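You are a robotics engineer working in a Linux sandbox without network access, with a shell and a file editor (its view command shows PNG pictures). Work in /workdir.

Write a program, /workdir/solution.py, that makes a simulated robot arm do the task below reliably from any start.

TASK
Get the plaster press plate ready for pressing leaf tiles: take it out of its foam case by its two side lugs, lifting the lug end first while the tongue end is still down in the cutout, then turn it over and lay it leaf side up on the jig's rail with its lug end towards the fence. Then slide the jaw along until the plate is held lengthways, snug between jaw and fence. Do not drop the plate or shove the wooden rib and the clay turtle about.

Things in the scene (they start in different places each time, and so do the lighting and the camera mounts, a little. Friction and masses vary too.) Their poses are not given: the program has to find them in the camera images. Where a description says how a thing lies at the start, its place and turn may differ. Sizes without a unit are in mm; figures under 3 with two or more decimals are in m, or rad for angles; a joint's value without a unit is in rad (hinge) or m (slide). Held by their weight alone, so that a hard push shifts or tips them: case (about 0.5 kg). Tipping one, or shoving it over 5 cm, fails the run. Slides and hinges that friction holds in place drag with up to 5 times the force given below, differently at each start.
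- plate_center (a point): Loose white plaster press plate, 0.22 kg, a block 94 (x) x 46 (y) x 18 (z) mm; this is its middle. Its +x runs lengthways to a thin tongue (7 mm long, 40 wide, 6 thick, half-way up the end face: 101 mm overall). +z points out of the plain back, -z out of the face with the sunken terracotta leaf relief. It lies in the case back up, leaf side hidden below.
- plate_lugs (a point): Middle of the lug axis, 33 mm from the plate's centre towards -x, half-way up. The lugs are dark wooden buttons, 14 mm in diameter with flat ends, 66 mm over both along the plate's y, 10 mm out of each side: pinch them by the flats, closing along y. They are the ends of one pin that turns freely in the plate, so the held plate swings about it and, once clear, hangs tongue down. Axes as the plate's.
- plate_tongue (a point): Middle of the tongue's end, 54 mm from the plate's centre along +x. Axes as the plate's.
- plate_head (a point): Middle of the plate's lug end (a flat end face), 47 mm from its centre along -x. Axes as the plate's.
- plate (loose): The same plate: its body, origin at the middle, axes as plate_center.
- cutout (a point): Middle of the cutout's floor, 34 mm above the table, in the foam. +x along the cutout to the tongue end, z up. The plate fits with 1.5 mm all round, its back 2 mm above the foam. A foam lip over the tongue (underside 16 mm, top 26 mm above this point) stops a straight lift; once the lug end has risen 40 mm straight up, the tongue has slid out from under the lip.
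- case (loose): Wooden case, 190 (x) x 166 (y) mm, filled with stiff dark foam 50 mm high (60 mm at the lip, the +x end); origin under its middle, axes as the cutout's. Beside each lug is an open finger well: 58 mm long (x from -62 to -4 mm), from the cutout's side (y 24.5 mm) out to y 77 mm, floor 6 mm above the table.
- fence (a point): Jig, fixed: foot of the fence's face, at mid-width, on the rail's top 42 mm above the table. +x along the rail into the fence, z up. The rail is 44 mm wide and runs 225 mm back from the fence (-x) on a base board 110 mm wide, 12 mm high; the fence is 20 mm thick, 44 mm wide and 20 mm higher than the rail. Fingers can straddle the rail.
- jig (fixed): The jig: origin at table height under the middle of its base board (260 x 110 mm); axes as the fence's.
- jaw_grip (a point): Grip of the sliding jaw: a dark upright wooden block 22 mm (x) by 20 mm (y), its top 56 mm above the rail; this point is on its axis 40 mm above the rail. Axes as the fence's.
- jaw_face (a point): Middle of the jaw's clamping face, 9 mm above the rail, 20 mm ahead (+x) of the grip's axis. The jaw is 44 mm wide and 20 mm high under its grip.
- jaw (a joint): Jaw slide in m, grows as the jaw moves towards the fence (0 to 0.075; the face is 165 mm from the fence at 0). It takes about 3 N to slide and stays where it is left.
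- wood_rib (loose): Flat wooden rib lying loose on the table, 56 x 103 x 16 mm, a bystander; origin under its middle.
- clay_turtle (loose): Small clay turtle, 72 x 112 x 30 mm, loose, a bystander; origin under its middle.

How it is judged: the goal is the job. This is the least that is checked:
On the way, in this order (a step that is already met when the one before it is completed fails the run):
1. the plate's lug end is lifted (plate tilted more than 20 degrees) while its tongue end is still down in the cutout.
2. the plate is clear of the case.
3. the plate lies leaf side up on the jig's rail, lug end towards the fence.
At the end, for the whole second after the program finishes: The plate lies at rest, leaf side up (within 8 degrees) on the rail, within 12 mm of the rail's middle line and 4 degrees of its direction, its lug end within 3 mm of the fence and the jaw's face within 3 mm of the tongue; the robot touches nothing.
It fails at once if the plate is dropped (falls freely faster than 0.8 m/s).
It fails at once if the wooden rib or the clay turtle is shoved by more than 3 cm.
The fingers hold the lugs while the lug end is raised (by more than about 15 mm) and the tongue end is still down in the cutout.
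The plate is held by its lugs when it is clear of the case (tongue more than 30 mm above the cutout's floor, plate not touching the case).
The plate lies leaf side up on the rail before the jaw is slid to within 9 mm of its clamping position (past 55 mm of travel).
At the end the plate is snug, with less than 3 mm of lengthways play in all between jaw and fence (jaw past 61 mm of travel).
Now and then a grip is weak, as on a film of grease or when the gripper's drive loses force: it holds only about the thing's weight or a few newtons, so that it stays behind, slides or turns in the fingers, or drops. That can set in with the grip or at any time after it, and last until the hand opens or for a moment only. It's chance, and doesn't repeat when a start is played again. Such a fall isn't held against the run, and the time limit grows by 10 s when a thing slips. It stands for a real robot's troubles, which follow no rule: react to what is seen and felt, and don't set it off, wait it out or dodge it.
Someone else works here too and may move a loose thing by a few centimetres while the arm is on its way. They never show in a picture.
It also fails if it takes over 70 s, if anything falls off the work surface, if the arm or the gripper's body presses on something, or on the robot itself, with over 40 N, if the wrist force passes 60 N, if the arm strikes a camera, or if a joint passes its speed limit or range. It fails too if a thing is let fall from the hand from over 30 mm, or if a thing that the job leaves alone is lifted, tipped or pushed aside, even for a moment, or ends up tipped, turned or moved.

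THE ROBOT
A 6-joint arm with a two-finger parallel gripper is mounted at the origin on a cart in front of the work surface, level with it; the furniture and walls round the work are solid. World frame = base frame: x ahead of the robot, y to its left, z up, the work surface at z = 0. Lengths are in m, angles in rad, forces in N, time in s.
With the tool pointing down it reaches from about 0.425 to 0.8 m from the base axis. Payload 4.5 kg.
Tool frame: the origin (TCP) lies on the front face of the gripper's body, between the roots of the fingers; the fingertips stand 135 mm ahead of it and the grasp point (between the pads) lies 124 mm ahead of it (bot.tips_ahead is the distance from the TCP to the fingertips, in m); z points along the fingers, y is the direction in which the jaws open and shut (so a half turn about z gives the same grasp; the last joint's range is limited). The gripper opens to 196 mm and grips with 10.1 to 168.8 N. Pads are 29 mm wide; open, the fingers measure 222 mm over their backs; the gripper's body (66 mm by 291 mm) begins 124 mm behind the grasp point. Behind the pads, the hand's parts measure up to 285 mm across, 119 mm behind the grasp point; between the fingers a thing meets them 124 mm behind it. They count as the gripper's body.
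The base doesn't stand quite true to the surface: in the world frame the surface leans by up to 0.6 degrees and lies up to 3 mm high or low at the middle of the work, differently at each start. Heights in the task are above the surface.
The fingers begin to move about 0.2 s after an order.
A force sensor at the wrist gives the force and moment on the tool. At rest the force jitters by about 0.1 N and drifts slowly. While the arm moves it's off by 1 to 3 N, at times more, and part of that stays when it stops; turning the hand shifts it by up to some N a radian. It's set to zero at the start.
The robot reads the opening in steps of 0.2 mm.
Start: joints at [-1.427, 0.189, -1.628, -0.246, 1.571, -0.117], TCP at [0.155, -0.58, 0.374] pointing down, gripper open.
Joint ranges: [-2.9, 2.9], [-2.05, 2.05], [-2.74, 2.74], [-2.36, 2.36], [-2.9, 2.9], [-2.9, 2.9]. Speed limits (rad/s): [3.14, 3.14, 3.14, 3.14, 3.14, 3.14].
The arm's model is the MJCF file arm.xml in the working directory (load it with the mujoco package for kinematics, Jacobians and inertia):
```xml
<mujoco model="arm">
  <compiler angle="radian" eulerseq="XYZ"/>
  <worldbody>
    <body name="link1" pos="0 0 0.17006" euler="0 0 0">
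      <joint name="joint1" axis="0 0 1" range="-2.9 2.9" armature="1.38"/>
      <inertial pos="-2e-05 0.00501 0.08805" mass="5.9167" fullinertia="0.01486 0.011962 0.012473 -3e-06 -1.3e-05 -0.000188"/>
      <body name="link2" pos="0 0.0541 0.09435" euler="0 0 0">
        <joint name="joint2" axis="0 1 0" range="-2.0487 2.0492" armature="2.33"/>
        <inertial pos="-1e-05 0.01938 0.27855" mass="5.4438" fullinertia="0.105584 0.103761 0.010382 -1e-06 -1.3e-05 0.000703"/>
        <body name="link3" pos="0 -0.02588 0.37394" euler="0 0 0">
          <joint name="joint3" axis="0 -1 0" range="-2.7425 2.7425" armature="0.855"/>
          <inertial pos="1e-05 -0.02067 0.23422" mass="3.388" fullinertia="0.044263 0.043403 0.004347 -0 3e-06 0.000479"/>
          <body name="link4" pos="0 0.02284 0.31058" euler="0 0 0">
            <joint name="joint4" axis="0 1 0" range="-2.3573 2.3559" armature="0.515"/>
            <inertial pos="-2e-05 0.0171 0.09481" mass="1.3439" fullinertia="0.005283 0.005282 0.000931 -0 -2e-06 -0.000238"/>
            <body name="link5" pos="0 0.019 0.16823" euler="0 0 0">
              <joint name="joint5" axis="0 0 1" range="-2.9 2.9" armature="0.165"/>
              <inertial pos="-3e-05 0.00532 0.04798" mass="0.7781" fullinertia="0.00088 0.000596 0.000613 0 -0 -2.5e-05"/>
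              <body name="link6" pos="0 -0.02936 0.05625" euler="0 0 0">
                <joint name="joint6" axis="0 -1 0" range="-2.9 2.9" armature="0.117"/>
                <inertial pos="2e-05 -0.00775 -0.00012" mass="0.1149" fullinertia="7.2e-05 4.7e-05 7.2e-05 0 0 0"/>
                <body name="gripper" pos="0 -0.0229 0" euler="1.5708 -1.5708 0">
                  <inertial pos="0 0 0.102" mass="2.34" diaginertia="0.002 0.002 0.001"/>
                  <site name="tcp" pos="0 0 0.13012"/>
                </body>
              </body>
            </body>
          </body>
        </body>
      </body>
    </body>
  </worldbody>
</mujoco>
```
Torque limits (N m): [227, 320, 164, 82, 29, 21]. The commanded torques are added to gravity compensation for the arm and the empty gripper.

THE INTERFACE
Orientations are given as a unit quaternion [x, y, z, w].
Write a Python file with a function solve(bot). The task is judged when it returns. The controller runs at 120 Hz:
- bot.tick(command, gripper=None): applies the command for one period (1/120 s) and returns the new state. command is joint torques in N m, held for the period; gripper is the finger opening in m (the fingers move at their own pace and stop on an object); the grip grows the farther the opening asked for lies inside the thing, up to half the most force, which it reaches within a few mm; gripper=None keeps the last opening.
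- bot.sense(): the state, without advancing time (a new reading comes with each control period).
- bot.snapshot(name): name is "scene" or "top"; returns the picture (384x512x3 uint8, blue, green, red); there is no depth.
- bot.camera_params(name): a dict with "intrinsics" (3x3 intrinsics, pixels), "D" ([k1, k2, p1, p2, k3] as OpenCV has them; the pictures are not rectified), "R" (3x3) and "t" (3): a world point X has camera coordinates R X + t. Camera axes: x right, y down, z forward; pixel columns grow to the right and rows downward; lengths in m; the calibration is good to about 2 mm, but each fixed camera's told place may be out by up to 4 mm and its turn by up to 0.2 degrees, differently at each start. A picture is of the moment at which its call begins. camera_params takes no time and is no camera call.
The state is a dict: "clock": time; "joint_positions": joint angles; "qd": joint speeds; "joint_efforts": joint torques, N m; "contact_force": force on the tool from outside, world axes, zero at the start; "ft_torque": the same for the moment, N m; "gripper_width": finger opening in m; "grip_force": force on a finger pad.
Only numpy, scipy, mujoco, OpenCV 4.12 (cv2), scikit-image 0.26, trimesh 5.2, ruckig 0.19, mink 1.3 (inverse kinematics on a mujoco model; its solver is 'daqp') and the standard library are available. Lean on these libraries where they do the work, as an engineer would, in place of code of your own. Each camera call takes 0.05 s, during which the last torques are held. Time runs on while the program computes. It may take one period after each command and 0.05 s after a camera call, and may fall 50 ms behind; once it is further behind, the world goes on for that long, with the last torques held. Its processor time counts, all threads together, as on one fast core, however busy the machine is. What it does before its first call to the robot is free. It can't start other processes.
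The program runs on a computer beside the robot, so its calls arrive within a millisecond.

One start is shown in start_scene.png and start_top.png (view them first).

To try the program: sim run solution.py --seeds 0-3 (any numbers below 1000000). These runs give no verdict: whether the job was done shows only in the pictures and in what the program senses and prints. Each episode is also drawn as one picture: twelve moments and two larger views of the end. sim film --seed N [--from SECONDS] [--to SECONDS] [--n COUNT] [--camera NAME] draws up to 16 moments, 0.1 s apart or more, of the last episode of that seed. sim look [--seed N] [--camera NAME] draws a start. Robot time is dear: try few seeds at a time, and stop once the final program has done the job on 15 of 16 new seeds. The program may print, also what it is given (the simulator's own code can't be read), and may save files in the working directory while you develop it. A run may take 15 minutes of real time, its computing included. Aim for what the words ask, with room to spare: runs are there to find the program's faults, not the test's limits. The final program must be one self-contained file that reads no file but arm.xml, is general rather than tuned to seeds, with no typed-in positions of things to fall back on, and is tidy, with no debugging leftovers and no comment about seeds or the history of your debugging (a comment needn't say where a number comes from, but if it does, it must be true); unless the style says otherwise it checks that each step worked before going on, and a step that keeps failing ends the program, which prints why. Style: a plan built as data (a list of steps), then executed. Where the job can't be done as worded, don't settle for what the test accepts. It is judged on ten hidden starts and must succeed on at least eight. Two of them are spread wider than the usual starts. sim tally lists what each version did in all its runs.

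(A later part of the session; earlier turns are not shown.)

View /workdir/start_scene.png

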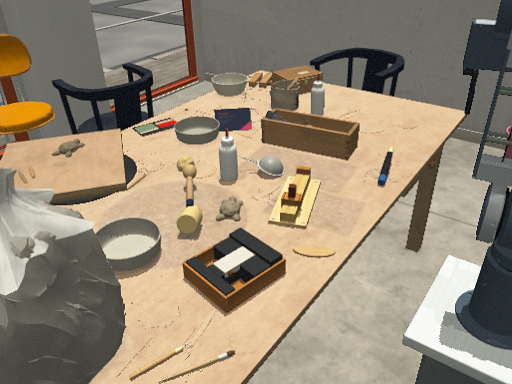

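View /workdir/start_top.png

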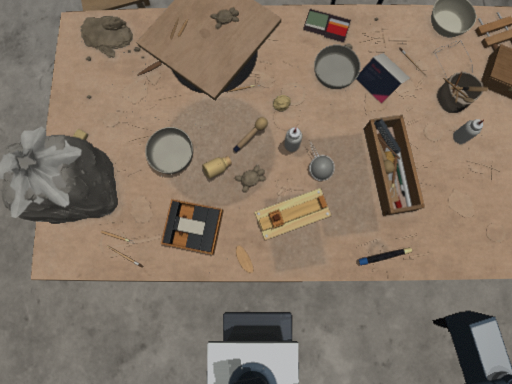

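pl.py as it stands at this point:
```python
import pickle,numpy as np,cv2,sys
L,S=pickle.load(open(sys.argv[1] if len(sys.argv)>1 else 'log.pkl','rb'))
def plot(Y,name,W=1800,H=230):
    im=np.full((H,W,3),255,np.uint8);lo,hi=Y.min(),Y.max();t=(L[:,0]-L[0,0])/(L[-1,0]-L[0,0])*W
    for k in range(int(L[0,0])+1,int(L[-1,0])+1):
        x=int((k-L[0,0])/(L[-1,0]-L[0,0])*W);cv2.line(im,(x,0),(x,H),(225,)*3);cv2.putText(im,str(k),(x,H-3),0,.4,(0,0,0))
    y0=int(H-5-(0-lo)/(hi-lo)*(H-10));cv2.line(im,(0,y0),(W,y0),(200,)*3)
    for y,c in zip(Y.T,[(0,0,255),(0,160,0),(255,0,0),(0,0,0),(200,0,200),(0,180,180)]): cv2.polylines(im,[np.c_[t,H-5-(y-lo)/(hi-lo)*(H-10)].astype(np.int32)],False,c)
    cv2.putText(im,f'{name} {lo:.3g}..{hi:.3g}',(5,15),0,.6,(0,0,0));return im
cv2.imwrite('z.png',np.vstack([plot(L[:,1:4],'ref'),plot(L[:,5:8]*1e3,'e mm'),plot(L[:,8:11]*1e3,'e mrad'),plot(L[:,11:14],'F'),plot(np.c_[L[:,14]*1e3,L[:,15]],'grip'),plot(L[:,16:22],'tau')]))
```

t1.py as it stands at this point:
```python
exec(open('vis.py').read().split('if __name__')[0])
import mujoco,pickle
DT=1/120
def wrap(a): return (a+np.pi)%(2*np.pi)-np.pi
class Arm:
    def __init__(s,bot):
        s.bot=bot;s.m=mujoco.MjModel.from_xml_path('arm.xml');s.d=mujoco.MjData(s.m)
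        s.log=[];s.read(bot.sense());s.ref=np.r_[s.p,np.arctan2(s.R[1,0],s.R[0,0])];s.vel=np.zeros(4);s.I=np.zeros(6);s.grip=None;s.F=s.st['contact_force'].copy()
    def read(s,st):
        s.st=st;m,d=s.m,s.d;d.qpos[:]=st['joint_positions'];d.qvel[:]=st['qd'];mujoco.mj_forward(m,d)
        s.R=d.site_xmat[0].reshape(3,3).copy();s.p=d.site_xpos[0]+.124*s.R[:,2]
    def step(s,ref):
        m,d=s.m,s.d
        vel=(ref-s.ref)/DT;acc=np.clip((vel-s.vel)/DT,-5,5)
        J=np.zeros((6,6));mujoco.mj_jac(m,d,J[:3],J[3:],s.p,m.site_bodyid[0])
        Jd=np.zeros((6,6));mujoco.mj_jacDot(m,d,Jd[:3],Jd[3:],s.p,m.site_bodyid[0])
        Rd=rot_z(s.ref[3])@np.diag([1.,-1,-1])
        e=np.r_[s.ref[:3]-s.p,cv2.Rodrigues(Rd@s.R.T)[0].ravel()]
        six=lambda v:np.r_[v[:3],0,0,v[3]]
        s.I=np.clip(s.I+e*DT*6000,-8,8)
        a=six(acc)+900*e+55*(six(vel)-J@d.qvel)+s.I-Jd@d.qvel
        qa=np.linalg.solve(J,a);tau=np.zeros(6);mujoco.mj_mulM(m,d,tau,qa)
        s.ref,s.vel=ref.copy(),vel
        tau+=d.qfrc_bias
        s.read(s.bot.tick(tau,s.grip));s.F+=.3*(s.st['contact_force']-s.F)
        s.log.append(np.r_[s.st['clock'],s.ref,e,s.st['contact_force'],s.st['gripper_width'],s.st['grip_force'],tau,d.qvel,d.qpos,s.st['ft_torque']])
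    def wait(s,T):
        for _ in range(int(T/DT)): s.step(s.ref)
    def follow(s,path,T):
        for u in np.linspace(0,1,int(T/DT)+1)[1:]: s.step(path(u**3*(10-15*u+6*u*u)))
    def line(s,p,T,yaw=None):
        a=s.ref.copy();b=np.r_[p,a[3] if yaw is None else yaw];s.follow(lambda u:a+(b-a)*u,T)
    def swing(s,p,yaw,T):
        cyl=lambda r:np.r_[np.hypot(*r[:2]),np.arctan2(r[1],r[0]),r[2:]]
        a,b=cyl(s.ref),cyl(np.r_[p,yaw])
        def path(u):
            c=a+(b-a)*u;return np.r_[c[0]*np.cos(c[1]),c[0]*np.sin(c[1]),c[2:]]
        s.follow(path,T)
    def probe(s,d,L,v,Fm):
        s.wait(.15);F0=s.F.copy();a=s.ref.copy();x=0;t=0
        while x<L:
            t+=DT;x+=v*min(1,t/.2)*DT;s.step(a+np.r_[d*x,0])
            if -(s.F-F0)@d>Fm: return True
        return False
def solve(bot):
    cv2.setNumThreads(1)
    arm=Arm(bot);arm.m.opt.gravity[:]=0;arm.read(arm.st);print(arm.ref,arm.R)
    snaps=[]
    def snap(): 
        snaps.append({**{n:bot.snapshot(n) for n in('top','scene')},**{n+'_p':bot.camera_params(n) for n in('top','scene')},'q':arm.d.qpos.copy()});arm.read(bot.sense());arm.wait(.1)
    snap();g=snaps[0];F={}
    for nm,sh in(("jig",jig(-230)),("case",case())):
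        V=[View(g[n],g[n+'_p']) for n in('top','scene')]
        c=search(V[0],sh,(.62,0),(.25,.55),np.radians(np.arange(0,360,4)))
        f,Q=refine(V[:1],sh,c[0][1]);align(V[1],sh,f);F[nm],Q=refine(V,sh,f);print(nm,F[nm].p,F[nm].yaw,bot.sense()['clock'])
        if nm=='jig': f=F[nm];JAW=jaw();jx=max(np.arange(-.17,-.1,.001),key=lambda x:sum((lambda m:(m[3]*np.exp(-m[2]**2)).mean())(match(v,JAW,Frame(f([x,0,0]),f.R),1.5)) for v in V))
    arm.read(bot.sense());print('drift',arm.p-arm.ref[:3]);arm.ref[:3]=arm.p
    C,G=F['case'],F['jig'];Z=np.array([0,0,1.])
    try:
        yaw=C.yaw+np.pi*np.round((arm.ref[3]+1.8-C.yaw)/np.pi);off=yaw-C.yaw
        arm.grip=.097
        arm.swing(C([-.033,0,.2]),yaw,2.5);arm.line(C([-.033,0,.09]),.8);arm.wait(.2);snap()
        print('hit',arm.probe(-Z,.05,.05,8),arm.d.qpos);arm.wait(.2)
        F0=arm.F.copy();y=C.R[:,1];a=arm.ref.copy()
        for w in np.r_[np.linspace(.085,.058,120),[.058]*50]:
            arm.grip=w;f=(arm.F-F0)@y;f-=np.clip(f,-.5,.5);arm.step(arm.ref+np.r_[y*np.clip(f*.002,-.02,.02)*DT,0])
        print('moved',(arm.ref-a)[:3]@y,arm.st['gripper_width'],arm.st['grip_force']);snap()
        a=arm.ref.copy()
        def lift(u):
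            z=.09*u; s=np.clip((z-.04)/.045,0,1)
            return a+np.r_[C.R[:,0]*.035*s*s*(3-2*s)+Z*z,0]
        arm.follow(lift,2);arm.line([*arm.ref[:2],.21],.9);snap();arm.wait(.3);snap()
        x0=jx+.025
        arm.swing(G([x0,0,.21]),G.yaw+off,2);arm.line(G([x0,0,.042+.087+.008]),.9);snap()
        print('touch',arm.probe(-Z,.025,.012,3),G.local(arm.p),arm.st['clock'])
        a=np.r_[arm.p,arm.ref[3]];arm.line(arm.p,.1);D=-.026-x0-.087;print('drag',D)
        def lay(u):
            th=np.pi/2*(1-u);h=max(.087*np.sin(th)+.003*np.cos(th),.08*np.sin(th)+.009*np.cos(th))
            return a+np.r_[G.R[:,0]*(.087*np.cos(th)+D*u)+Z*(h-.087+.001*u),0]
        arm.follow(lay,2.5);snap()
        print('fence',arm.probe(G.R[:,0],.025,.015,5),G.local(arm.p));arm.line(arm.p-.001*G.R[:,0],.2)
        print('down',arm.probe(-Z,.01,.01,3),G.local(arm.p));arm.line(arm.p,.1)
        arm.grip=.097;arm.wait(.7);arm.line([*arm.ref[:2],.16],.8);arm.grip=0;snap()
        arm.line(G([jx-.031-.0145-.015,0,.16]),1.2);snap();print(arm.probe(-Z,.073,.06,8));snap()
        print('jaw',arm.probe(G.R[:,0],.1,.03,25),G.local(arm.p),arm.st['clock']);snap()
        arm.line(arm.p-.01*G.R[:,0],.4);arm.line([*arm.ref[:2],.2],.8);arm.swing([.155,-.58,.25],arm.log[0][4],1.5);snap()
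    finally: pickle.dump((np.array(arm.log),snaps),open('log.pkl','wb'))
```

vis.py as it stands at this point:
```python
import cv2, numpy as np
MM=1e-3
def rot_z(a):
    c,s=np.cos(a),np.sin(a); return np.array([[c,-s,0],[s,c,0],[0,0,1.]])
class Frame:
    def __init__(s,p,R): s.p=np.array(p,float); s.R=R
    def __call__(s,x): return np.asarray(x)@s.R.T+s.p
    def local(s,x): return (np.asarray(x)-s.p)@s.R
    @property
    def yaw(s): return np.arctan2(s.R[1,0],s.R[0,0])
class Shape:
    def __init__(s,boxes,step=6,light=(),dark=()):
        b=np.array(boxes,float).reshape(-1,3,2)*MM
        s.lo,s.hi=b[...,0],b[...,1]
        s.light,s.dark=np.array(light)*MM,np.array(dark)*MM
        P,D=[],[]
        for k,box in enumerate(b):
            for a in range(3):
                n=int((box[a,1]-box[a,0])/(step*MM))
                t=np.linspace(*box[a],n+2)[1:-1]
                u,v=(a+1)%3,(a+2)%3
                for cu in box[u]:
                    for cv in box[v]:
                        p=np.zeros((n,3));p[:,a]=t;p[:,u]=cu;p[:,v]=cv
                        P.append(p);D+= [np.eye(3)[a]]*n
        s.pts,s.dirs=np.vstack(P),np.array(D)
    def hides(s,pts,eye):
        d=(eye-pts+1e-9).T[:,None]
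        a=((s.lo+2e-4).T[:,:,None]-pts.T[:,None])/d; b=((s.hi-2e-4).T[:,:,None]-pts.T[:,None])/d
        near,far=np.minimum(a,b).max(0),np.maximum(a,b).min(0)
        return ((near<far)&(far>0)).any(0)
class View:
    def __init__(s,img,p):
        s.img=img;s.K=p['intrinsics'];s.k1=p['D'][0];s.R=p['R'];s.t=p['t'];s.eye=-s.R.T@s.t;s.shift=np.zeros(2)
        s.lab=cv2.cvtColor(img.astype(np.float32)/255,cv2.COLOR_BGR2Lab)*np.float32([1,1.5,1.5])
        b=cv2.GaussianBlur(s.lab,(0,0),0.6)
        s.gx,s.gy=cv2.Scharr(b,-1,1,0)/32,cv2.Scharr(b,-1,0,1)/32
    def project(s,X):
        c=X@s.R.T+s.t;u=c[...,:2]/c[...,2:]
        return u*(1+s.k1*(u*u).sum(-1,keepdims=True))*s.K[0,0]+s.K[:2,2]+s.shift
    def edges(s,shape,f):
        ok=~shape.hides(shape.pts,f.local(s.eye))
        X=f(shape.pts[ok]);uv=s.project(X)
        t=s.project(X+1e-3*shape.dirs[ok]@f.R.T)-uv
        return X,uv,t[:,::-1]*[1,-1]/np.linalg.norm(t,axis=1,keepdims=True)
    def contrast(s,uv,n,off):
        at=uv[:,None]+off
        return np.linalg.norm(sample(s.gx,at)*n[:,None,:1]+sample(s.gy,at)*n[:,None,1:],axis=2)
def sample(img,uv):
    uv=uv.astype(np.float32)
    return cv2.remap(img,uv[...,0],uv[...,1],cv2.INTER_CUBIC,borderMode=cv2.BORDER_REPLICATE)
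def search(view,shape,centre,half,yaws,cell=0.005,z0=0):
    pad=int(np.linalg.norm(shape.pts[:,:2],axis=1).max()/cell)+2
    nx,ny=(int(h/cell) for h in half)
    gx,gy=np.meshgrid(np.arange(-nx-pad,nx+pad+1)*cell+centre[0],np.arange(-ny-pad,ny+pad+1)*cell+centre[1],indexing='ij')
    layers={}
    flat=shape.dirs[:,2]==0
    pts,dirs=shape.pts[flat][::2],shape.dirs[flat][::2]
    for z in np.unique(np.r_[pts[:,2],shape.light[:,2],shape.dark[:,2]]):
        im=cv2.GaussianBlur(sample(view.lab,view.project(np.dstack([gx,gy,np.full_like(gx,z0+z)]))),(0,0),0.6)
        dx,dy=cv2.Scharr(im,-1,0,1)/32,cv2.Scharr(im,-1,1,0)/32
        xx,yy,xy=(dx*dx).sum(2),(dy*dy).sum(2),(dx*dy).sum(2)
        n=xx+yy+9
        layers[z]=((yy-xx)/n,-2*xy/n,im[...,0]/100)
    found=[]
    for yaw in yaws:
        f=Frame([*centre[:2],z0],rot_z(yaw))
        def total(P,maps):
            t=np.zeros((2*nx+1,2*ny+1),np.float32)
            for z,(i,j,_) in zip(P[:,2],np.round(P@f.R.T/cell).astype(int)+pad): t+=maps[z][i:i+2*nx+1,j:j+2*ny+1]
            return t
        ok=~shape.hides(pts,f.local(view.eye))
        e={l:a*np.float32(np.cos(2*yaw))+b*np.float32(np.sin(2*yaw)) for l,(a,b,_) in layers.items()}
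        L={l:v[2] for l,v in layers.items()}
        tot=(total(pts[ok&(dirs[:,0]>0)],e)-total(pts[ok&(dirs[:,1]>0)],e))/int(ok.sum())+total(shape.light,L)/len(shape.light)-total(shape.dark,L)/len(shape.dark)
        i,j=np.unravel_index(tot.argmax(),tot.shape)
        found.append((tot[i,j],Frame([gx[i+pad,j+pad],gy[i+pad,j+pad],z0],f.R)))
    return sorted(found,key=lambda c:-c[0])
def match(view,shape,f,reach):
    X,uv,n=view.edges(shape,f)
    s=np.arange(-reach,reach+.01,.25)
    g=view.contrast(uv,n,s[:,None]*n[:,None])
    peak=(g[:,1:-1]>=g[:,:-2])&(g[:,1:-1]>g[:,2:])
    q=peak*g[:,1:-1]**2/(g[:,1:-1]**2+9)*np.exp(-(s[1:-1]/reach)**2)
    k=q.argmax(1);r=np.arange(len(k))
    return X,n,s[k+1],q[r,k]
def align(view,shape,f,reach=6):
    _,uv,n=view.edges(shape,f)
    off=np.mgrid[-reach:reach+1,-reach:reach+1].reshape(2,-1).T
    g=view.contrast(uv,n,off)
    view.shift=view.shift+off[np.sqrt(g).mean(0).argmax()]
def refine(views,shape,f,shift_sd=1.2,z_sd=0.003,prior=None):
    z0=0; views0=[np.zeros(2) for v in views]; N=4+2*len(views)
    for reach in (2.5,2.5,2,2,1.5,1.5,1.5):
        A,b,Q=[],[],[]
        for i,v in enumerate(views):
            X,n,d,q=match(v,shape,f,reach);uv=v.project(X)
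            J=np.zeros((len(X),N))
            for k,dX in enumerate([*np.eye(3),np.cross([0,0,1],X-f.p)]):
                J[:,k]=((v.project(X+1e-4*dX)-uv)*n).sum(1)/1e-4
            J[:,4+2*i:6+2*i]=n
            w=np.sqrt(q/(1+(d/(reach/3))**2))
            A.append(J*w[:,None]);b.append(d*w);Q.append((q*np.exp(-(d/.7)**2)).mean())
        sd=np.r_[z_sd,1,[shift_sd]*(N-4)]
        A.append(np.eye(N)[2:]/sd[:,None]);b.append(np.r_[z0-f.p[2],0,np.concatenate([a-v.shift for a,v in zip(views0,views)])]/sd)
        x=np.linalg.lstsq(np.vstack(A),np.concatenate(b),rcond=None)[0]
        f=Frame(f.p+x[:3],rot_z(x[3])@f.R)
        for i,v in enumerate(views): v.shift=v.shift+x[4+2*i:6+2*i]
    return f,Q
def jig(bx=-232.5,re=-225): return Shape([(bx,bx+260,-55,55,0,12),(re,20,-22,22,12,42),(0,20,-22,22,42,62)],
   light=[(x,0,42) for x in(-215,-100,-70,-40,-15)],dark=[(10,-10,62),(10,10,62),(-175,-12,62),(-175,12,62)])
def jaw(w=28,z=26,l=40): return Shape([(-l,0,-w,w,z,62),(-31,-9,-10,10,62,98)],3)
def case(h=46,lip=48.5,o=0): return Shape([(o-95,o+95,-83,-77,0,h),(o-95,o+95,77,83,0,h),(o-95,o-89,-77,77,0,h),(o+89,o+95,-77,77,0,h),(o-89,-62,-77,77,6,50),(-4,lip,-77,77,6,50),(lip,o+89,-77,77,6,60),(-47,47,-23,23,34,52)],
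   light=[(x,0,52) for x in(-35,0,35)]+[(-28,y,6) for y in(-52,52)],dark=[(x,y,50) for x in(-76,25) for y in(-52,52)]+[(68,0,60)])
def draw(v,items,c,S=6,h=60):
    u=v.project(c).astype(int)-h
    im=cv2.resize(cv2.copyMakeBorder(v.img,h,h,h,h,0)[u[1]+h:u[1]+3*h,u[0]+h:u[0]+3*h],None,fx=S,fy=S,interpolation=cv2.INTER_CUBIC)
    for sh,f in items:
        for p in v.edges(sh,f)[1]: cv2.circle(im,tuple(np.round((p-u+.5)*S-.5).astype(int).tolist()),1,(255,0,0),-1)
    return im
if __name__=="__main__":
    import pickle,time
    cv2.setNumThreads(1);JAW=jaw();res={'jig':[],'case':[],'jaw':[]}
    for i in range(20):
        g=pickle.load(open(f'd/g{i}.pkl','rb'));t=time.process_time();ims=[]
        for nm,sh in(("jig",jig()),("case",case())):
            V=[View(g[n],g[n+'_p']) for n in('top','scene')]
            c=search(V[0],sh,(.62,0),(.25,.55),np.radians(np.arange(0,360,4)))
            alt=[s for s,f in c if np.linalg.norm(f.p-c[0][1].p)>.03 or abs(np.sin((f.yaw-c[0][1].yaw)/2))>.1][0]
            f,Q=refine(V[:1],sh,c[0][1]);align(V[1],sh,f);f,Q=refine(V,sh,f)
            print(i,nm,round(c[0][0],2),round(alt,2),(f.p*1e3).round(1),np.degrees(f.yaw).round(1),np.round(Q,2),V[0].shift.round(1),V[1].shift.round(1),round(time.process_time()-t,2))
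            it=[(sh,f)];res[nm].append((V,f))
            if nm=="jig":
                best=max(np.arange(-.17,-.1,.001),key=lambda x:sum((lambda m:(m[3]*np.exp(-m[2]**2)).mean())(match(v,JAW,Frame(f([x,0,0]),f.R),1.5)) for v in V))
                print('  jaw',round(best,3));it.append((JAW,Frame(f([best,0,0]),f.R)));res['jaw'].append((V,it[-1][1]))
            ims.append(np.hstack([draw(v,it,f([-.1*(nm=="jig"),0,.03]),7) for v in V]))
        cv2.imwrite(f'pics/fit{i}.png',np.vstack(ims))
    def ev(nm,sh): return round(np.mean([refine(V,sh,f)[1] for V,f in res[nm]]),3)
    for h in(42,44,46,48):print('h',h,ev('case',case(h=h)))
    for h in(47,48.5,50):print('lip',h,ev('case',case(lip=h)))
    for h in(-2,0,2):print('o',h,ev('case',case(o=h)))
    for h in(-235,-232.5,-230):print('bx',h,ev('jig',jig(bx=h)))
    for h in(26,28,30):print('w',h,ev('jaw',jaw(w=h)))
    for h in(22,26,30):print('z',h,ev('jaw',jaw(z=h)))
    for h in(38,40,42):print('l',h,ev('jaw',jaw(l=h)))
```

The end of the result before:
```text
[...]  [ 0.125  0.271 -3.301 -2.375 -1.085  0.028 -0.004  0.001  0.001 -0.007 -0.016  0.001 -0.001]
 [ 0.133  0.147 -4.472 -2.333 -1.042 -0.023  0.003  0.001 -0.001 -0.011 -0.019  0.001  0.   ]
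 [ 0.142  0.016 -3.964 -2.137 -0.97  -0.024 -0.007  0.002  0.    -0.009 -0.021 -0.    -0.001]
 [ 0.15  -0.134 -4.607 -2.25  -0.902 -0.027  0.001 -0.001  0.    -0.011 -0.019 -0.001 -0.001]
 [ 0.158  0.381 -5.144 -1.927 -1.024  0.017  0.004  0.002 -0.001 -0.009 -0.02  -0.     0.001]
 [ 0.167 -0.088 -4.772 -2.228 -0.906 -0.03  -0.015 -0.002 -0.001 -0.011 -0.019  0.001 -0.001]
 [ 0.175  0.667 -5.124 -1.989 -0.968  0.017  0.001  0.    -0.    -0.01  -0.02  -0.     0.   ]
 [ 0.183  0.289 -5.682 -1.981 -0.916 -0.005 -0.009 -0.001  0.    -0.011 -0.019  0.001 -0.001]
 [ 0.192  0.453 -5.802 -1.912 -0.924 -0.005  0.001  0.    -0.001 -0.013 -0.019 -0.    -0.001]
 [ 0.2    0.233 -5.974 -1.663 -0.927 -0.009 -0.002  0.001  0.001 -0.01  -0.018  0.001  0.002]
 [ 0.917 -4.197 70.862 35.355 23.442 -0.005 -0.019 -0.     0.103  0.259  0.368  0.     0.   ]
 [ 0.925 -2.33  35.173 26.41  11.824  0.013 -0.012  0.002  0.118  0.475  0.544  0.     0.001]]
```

```bash
cd /workdir; python - <<'E'
s=open('t1.py').read()
a=s.index("        s.I=np.clip");b=s.index("        s.ref,s.vel=ref")
s=s[:a]+'''        kd=m.dof_armature*75
        dq,qv=np.linalg.solve(J,np.c_[e,six(vel)]).T
        s.I=np.clip(s.I+dq*DT*6,-.01,.01)
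        qa=np.linalg.solve(J,six(acc)-Jd@d.qvel);tau=np.zeros(6);mujoco.mj_mulM(m,d,tau,qa)
        tau+=kd*(qv-d.qvel+20*(dq+s.I))
'''+s[b:]
s=s.replace("    snap();g=snaps[0]","    global keep;keep=lambda:arm.step(arm.ref);arm.wait(.4)\n    snap();g=snaps[0]")
s=s.replace(".split('if __name__')[0]",".split('if __name__')[0].replace('    for yaw in yaws:\\n','    for yaw in yaws:\\n        keep()\\n').replace('    X,uv,n=view.edges(shape,f)\\n','    keep();X,uv,n=view.edges(shape,f)\\n')")
open('t1.py','w').write(s)
E
sim run t1.py --seeds 0; python pl.py
```

View /workdir/z.png

```text
seed 0: ran (34.48 s, 0.16 s of it while the program computed)
  peaks (forces smoothed over 0.04 s; joint_speed as a share of its limit): {'wrist_N': 34.55, 'joint_speed': 0.51}
  printed:
    [ 0.15466196 -0.57930096  0.24893946 -1.30997207] [[ 2.57876700e-01 -9.66177809e-01 -2.20437806e-04]
     [-9.66176548e-01 -2.57876722e-01  1.57291589e-03]
     [-1.57656221e-03 -1.92636520e-04 -9.99998739e-01]]
    jig [ 0.56421789 -0.18739581 -0.00257792] -1.9247400206131355 1.6833
    case [0.52940806 0.30146366 0.00076109] -1.9114511674853532 3.775
    drift [ 1.27638798e-05 -1.39247318e-05  8.91645519e-05]
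    hit False [ 0.44089343  0.56682168 -1.85209357 -0.84811107  1.57080381 -0.78918561]
    moved -2.227889226016129e-06 0.065025 84.40005093812943
    touch True [-0.12194387  0.00022062  0.1268131 ] 18.3583
    drag 0.009000000000000008
    fence True [-1.58408886e-02 -4.92753846e-05  4.94336770e-02]
    down True [-0.01624875  0.0005166   0.04820124]
    False
    jaw True [-0.14921716 -0.00027355  0.08723496] 30.0833
seed 0 drawn, picture: /workdir/pics/film_22_0.png
1 run
```

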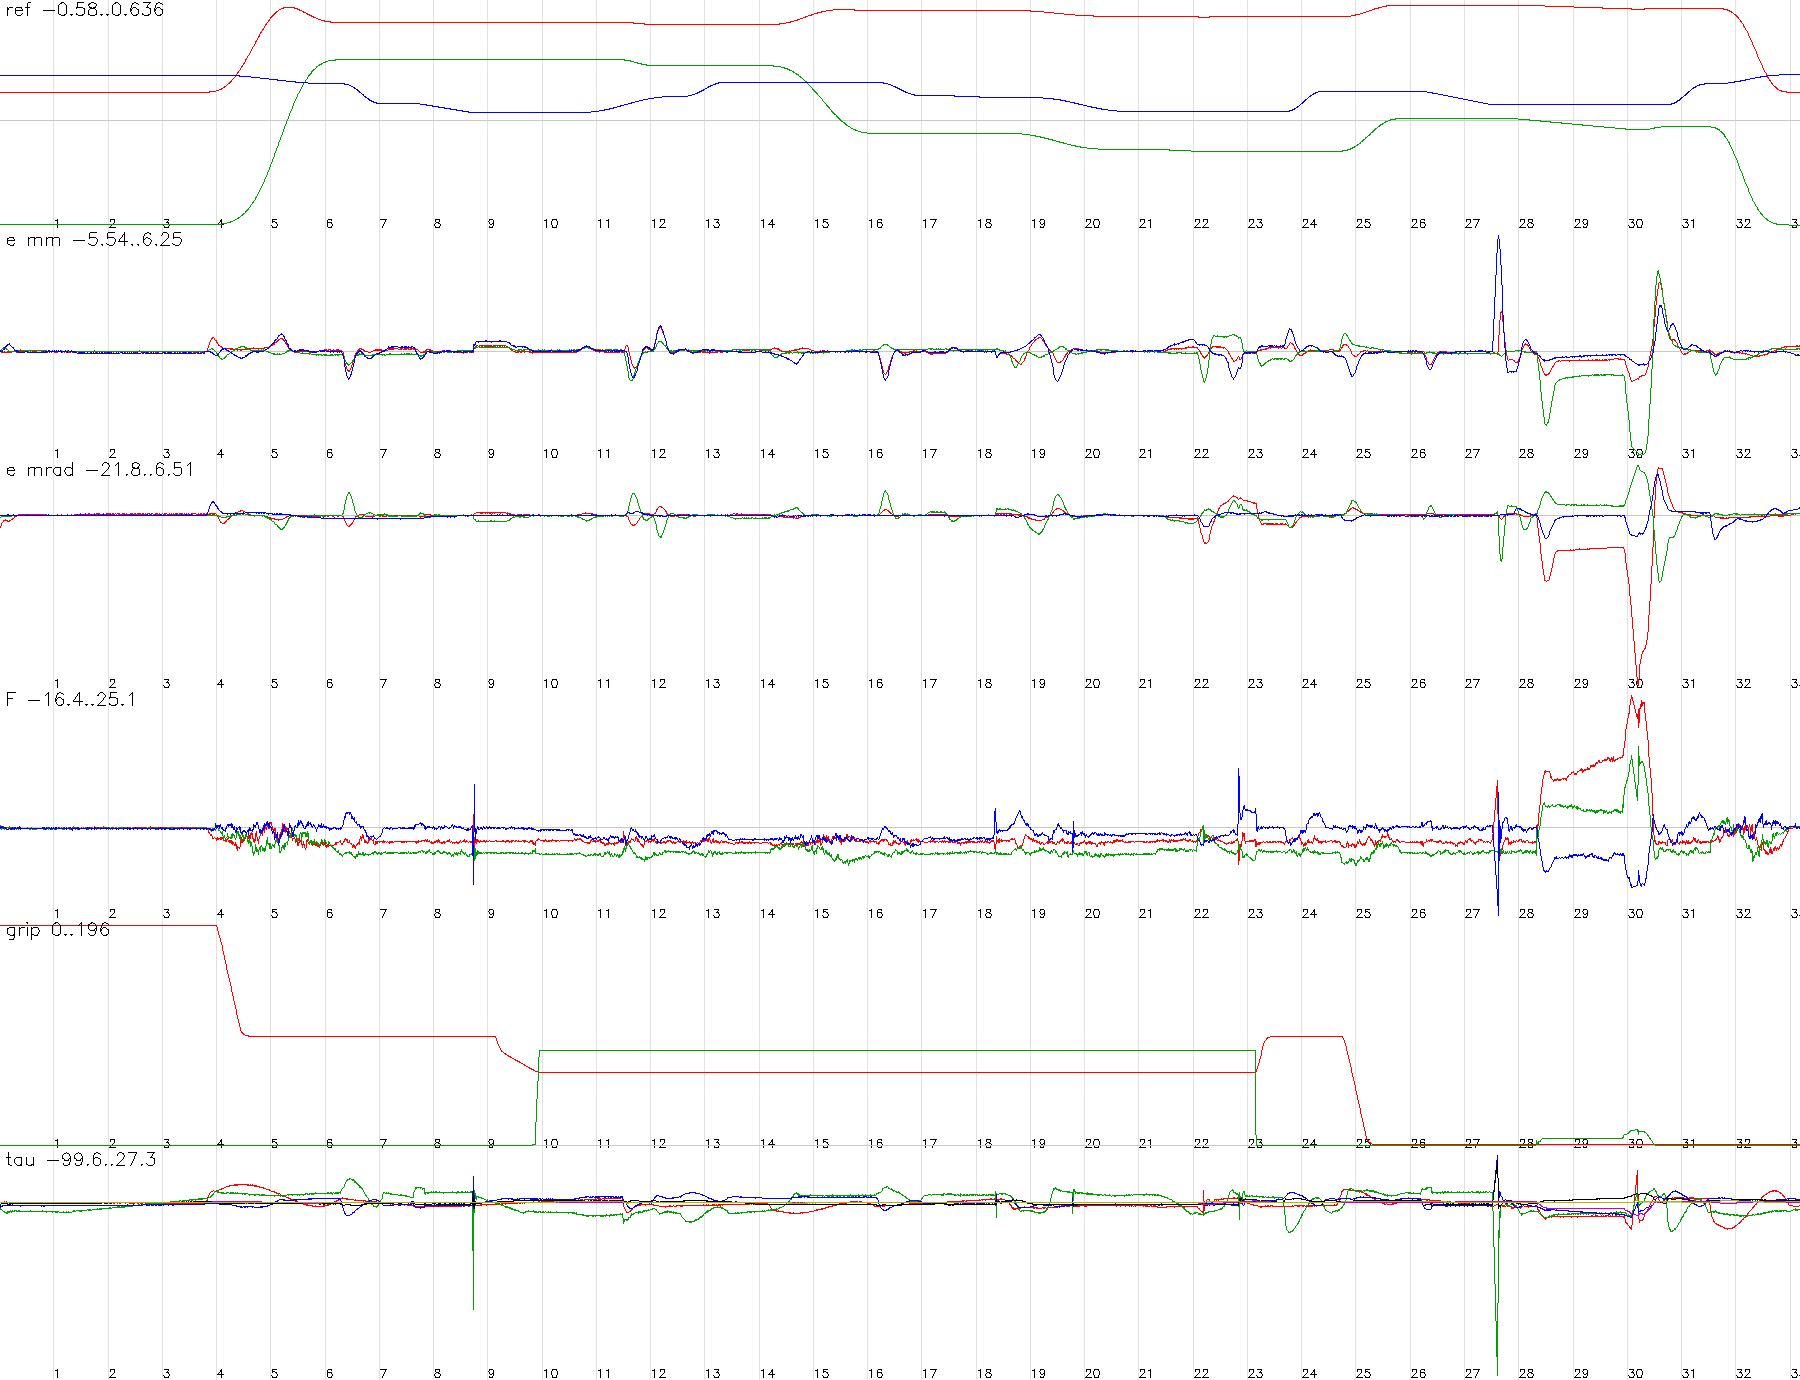

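View /workdir/pics/film_22_0.png

```bash
cd /workdir; cp log.pkl log0.pkl; python -c "
import pickle,cv2,numpy as np
L,S=pickle.load(open('log.pkl','rb'));print(len(S))
c=[cv2.resize(s['scene'][(150 if i<5 else 100):(330 if i<5 else 280),160:340],None,fx=2.6,fy=2.6,interpolation=cv2.INTER_CUBIC) for i,s in enumerate(S)][1:]
c.append(cv2.resize(S[-1]['top'][160:260,230:330],c[0].shape[:2],interpolation=cv2.INTER_CUBIC))
while len(c)%4:c.append(c[0]*0)
cv2.imwrite('z.png',np.vstack([np.hstack(c[i:i+4]) for i in range(0,len(c),4)]))"
```

View /workdir/z.png

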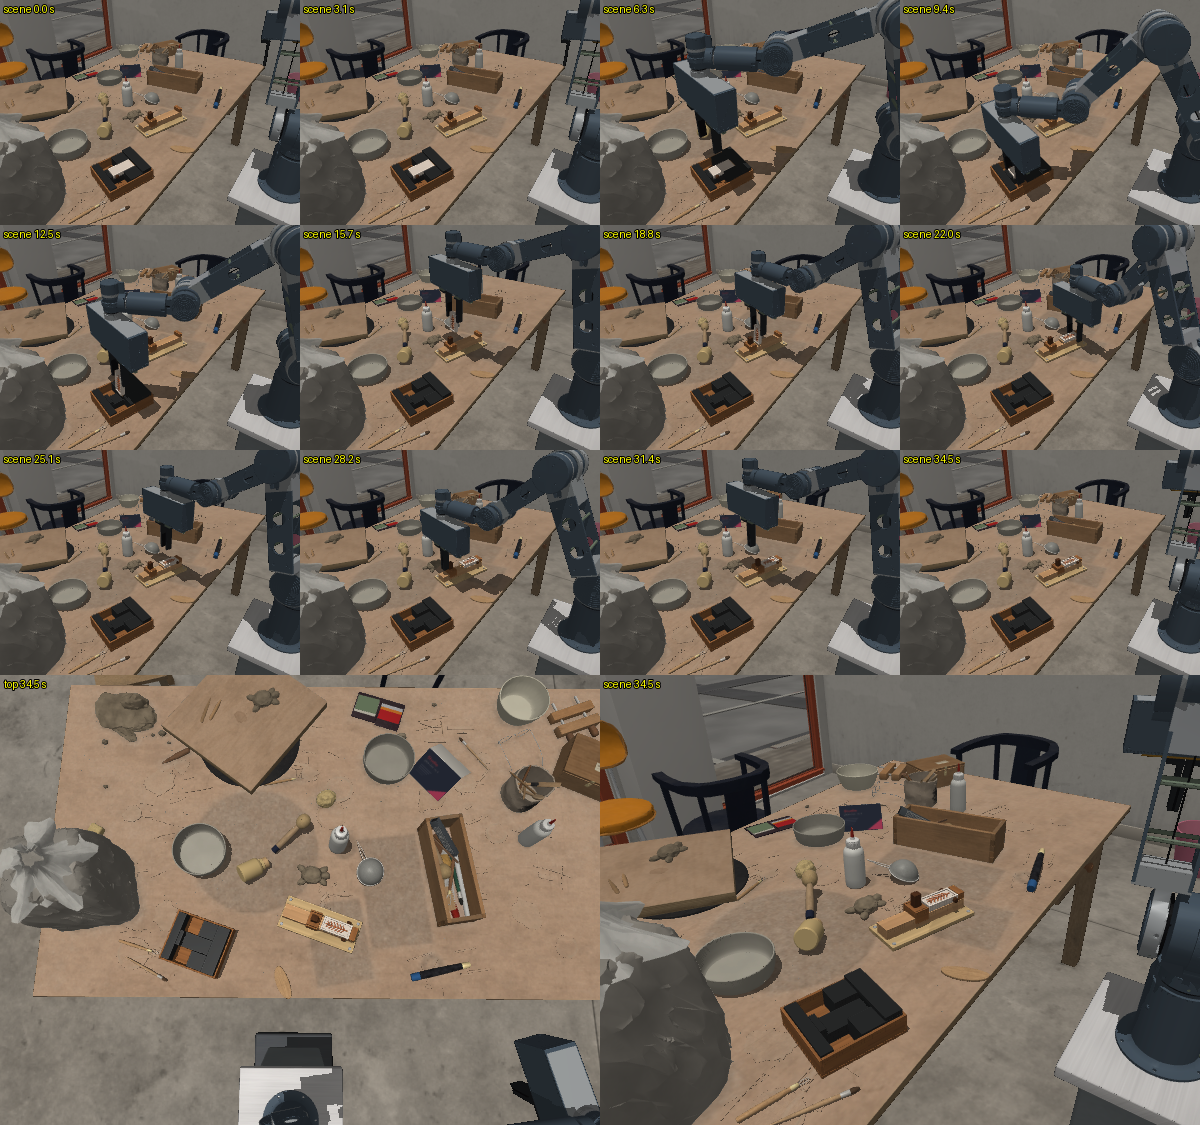

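```text
12
```

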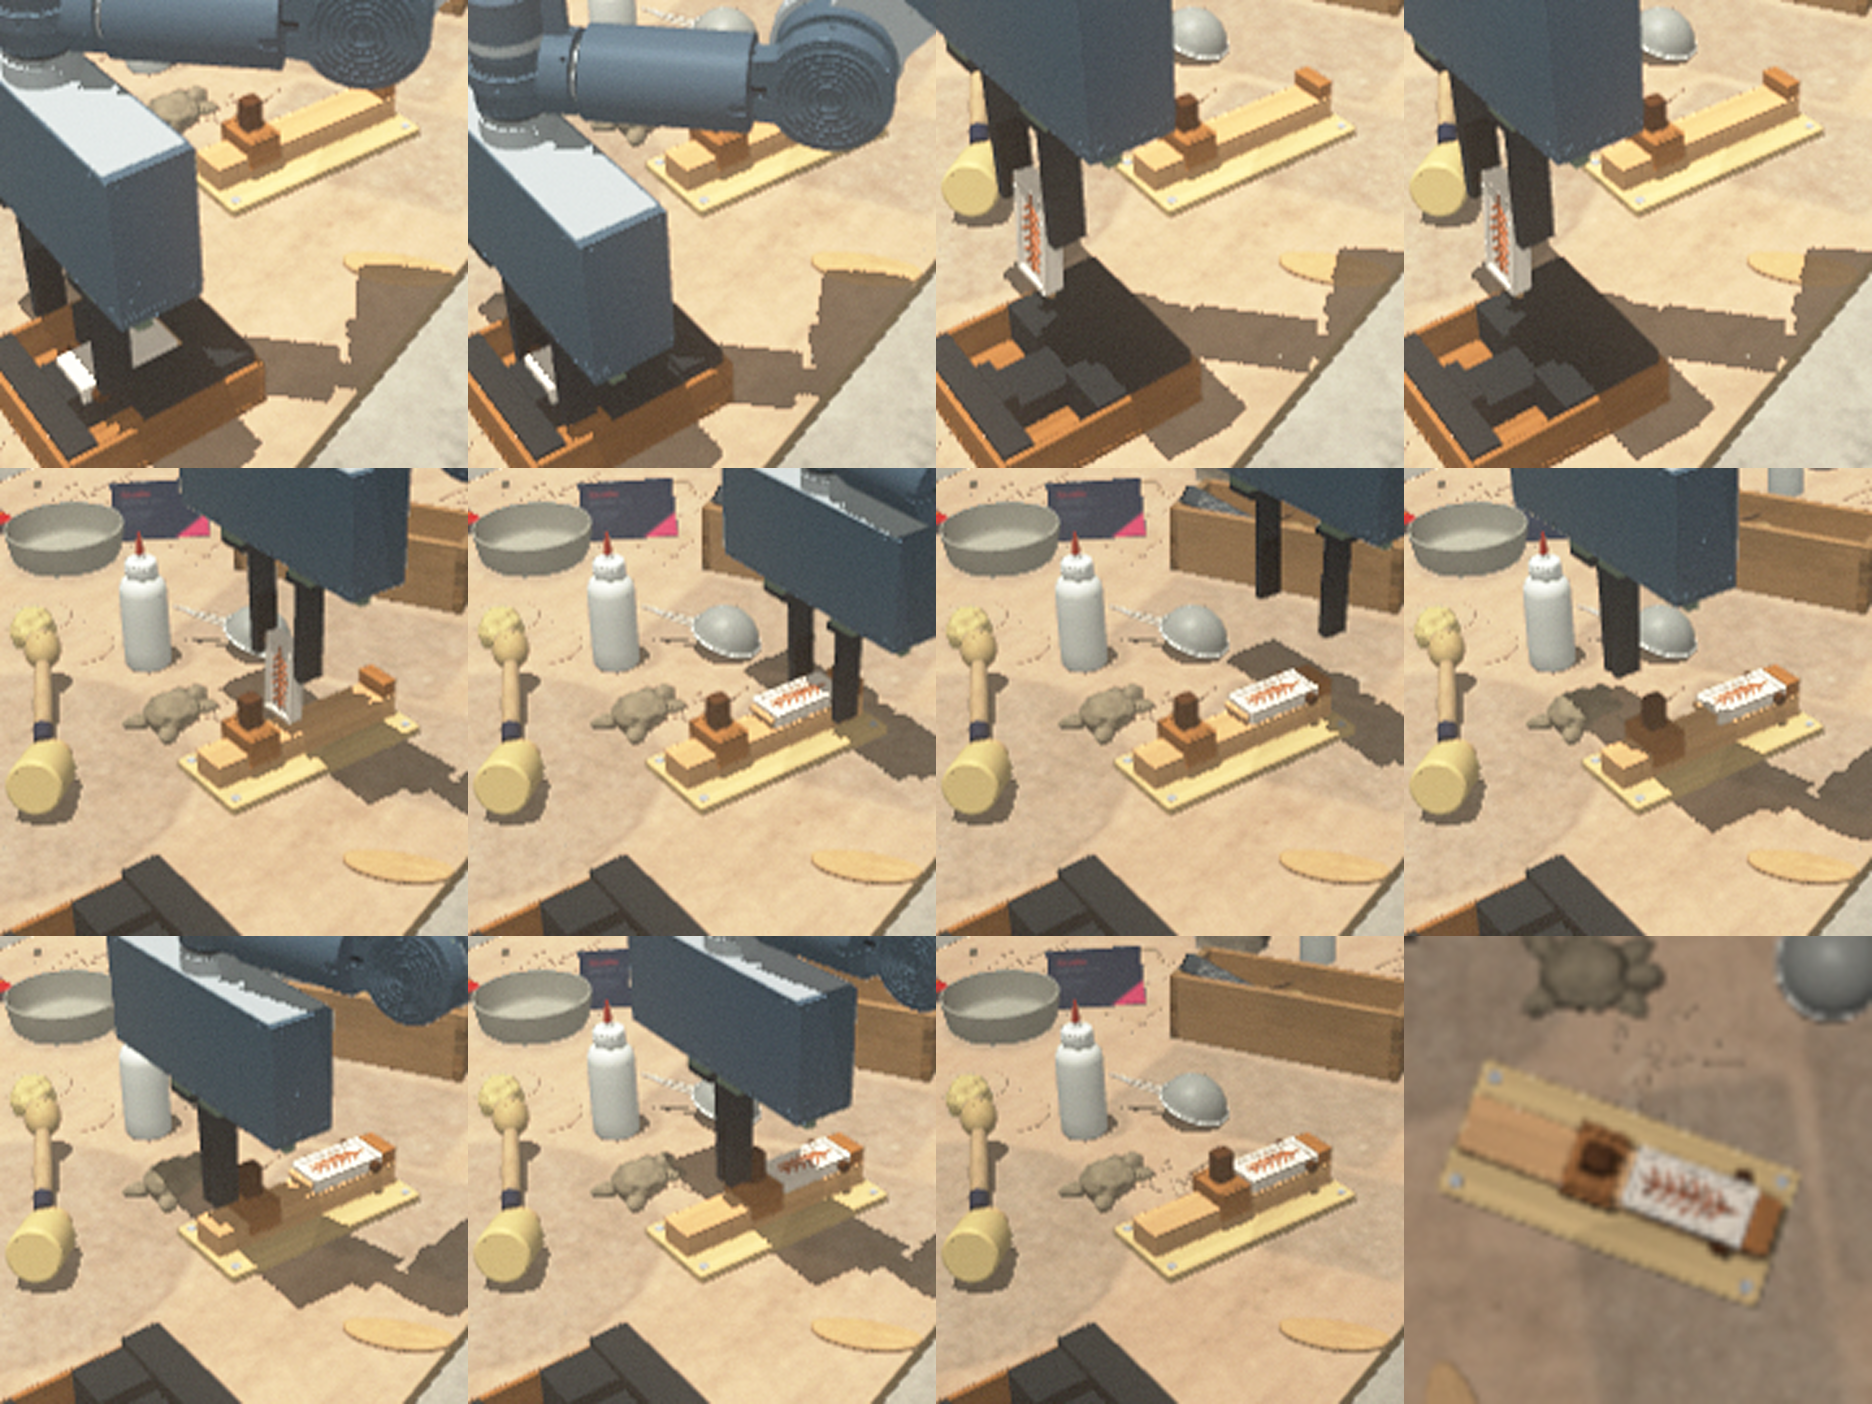

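```bash
cd /workdir; cat > drop.py <<'E'
import mujoco,numpy as np,pickle,collections
from scipy.spatial.transform import Rotation as Ro
exec(open('vis.py').read().split('if __name__')[0])
def geoms(B): return ''.join('<geom type="box" pos="%g %g %g" size="%g %g %g"/>'%(*(np.array(b).reshape(3,2).mean(1)*MM),*(np.diff(np.array(b).reshape(3,2))[:,0]*MM/2)) for b in B)
CB=[(-95,95,-83,-77,0,46),(-95,95,77,83,0,46),(-95,-62,-77,77,0,50),(56,95,-77,77,0,60),(-4,56,24.5,77,0,50),(-4,56,-77,-24.5,0,50),(49,56,-77,77,50,60),(-62,56,-24.5,24.5,0,34),(-62,-48.5,-24.5,24.5,0,50),(-95,95,-83,83,0,6)]
JB=[(-230,30,-55,55,0,12),(-225,20,-22,22,12,42),(0,20,-22,22,42,62),(-200,-160,-28,28,30,62),(-191,-169,-10,10,62,98)]
rng=np.random.default_rng(0);out=[];st=collections.defaultdict(collections.Counter)
SC={0:((.5294,.3015),-109.5,(.5643,-.1874),-110.2),4:((.5836,.2069),-106.8,(.550,-.331),-90.9),8:((.507,.276),-78.5,(.524,-.336),-99.6),14:((.492,.0855),-75.4,(.62,-.288),-107.1)}
for seed,(c,cy,j,jy) in SC.items():
  C=Frame([*c,0],rot_z(np.radians(cy)));G=Frame([*j,0],rot_z(np.radians(jy)))
  m=mujoco.MjModel.from_xml_string(f'''<mujoco><option timestep=".001" cone="elliptic"/><default><geom friction=".6" solref=".005 1"/></default><worldbody><geom type="plane" size="2 2 1"/>
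  <body pos="{c[0]} {c[1]} 0" euler="0 0 {cy}">{geoms(CB)}</body><body pos="{j[0]} {j[1]} 0" euler="0 0 {jy}">{geoms(JB)}</body>
  <body><freejoint/><geom type="box" size=".047 .023 .009" mass=".21"/><geom type="box" pos=".0505 0 0" size=".0035 .02 .003" mass=".004"/><geom type="cylinder" pos="-.033 0 0" size=".007 .033" euler="90 0 0" mass=".006"/></body></worldbody></mujoco>''')
  for ph in('lift','up','carry','lower'):
    for k in range(30):
        d=mujoco.MjData(m);u=rng.random();v=np.zeros(3);th=np.pi/2;yaw=C.yaw
        if ph=='lift':
            z=.085*u;s=np.clip((z-.04)/.045,0,1);L=C([-.033+.035*s*s*(3-2*s),0,.044+z]);th=np.arcsin(min(1,z/.084))*.97
        elif ph=='up': L=C([0,0,.122+.06*u])
        elif ph=='carry':
            a,b=C([0,0,.19]),G([-.135,0,.19]);s=u**3*(10-15*u+6*u*u);L=a+(b-a)*s;v=(b-a)*30*u*u*(1-u)**2/1.6;yaw+=(G.yaw-C.yaw)*s
        else: L=G([-.135,0,.13+.04*u]);yaw=G.yaw
        R=Ro.from_euler('ZYX',[yaw,th+rng.normal()*.03,0])
        d.qpos[:3]=L+R.apply([.033,0,0]);d.qpos[3:]=R.as_quat(scalar_first=True);d.qvel[:3]=v;d.qvel[3:]=rng.normal(size=3)*.5
        mujoco.mj_step(m,d,2000)
        R=Ro.from_quat(d.qpos[3:],scalar_first=True).as_matrix();p=d.qpos[:3].copy()
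        roll=np.degrees(np.arcsin(abs(R[2,1])));pit=np.degrees(np.arcsin(R[2,0]))
        where='case' if (abs(C.local(p)[:2])<.1).all() else 'jig' if (abs(G.local(p)[:2]-[-.1,0])<[.16,.08]).all() else 'table'
        st[ph][(where,'roll<12' if roll<12 else 'roll<35' if roll<35 else 'side','flat' if abs(pit)<12 else 'lugup' if pit<0 else 'lugdown')]+=1
        out.append((seed,ph,p,R))
for k,v in st.items(): print(k,v.most_common())
pickle.dump(out,open('drops.pkl','wb'))
E
python drop.py; MUJOCO_GL=osmesa python -c "
import mujoco;m=mujoco.MjModel.from_xml_string('<mujoco/>');mujoco.Renderer(m)" 2>&1 | tail -1
python - <<'E'
import pickle,numpy as np,cv2
exec(open('vis.py').read().split('if __name__')[0])
g=pickle.load(open('d/g0.pkl','rb'));V=[View(g[n],g[n+'_p']) for n in('top','scene')]
from scipy.optimize import least_squares
print('bottle tip',least_squares(lambda X:np.r_[V[0].project(X)-[130+665/4,120+16/4],V[1].project(X)-[140+295/4,130-2]],[.8,-.1,.15]).x)
for i in range(20):
    g=pickle.load(open(f'd/g{i}.pkl','rb'));V=[View(g[n],g[n+'_p']) for n in('top','scene')]
    f=search(V[0],case(),(.55,.2),(.1,.15),np.radians(np.arange(-120,-60,4)))[0][1]
    print(i,*[sample(v.img,v.project(np.array([[f([0,0,.052]),f([.025,.052,.05]),[.5,-.44,0],[.68,-.3,0]]])))[0].tolist() for v in V])
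E
```

```text
lift [(('case', 'roll<12', 'flat'), 102), (('case', 'roll<12', 'lugup'), 18)]
up [(('case', 'roll<12', 'lugup'), 64), (('case', 'roll<12', 'lugdown'), 26), (('case', 'roll<12', 'flat'), 19), (('case', 'side', 'lugup'), 6), (('case', 'roll<35', 'flat'), 4), (('case', 'side', 'flat'), 1)]
carry [(('table', 'roll<12', 'flat'), 40), (('jig', 'roll<12', 'flat'), 19), (('case', 'roll<12', 'flat'), 12), (('case', 'roll<12', 'lugup'), 7), (('jig', 'roll<12', 'lugup'), 6), (('case', 'side', 'flat'), 6), (('jig', 'roll<12', 'lugdown'), 5), (('table', 'side', 'flat'), 4), (('case', 'side', 'lugup'), 3), (('jig', 'roll<35', 'flat'), 3), (('table', 'roll<12', 'lugdown'), 3), (('jig', 'side', 'flat'), 3), (('jig', 'roll<35', 'lugdown'), 2), (('jig', 'side', 'lugdown'), 2), (('jig', 'roll<35', 'lugup'), 2), (('case', 'roll<12', 'lugdown'), 2), (('table', 'roll<35', 'flat'), 1)]
lower [(('jig', 'roll<12', 'lugup'), 79), (('jig', 'roll<12', 'lugdown'), 27), (('jig', 'roll<12', 'flat'), 11), (('table', 'roll<12', 'flat'), 2), (('table', 'side', 'flat'), 1)]
AttributeError: 'NoneType' object has no attribute 'glGetError'
bottle tip [ 0.87350898 -0.15821979  0.16321308]
0 [[181, 196, 208], [63, 64, 62], [109, 130, 150], [99, 118, 136]] [[232, 245, 249], [65, 74, 76], [155, 191, 221], [140, 170, 194]]
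1 [[151, 169, 175], [39, 42, 40], [102, 126, 148], [91, 114, 135]] [[215, 237, 240], [52, 55, 57], [138, 178, 211], [133, 170, 202]]
2 [[163, 177, 183], [55, 55, 55], [107, 127, 148], [100, 121, 140]] [[210, 226, 231], [50, 52, 54], [143, 177, 209], [134, 165, 190]]
3 [[176, 183, 187], [68, 65, 65], [112, 130, 151], [100, 117, 136]] [[222, 235, 237], [52, 56, 52], [134, 192, 224], [135, 166, 189]]
4 [[176, 175, 171], [58, 58, 56], [114, 136, 159], [110, 130, 153]] [[227, 240, 239], [62, 68, 73], [141, 179, 211], [140, 177, 208]]
5 [[172, 171, 167], [59, 62, 61], [118, 143, 165], [103, 125, 150]] [[241, 249, 247], [65, 66, 65], [162, 205, 231], [155, 196, 226]]
6 [[139, 149, 150], [65, 66, 69], [101, 119, 137], [95, 110, 128]] [[206, 231, 236], [62, 67, 74], [155, 189, 220], [147, 177, 207]]
7 [[161, 162, 161], [52, 53, 51], [99, 116, 134], [89, 107, 124]] [[242, 250, 250], [69, 76, 78], [154, 193, 224], [151, 190, 222]]
8 [[186, 180, 174], [65, 69, 70], [113, 141, 167], [101, 126, 153]] [[234, 247, 244], [65, 73, 77], [147, 192, 227], [141, 182, 216]]
9 [[172, 182, 181], [66, 68, 67], [111, 132, 153], [105, 125, 144]] [[236, 249, 249], [63, 60, 60], [155, 187, 219], [154, 185, 218]]
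10 [[153, 170, 179], [60, 63, 66], [111, 131, 155], [101, 121, 142]] [[195, 223, 231], [67, 75, 82], [123, 152, 180], [132, 167, 198]]
11 [[157, 166, 176], [38, 37, 37], [107, 127, 149], [99, 116, 136]] [[184, 199, 214], [42, 45, 43], [130, 156, 185], [113, 139, 164]]
12 [[181, 187, 187], [60, 59, 59], [117, 137, 157], [104, 122, 140]] [[223, 235, 238], [58, 55, 55], [146, 179, 209], [136, 164, 190]]
13 [[170, 184, 189], [63, 65, 67], [101, 121, 138], [101, 118, 136]] [[228, 239, 242], [54, 55, 53], [139, 169, 194], [32, 75, 115]]
14 [[166, 185, 191], [52, 51, 51], [115, 136, 158], [102, 122, 142]] [[207, 231, 233], [65, 72, 80], [143, 177, 205], [118, 183, 224]]
15 [[170, 172, 173], [60, 65, 69], [124, 146, 166], [109, 131, 154]] [[234, 244, 242], [59, 59, 58], [167, 207, 233], [67, 132, 208]]
16 [[163, 174, 179], [52, 52, 51], [118, 142, 162], [105, 125, 145]] [[214, 230, 238], [58, 59, 58], [138, 173, 203], [144, 176, 207]]
17 [[130, 147, 162], [49, 54, 59], [96, 120, 145], [84, 105, 128]] [[205, 229, 243], [55, 59, 59], [137, 173, 211], [151, 188, 217]]
18 [[159, 177, 177], [51, 52, 51], [99, 118, 136], [92, 112, 130]] [[224, 241, 243], [67, 74, 79], [147, 183, 218], [138, 173, 207]]
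19 [[147, 159, 159], [53, 55, 60], [99, 116, 134], [93, 111, 129]] [[192, 215, 211], [49, 52, 49], [131, 164, 191], [120, 152, 177]]
/workdir/drop.py:27: RuntimeWarning: invalid value encountered in arcsin
  roll=np.degrees(np.arcsin(abs(R[2,1])));pit=np.degrees(np.arcsin(R[2,0]))
```

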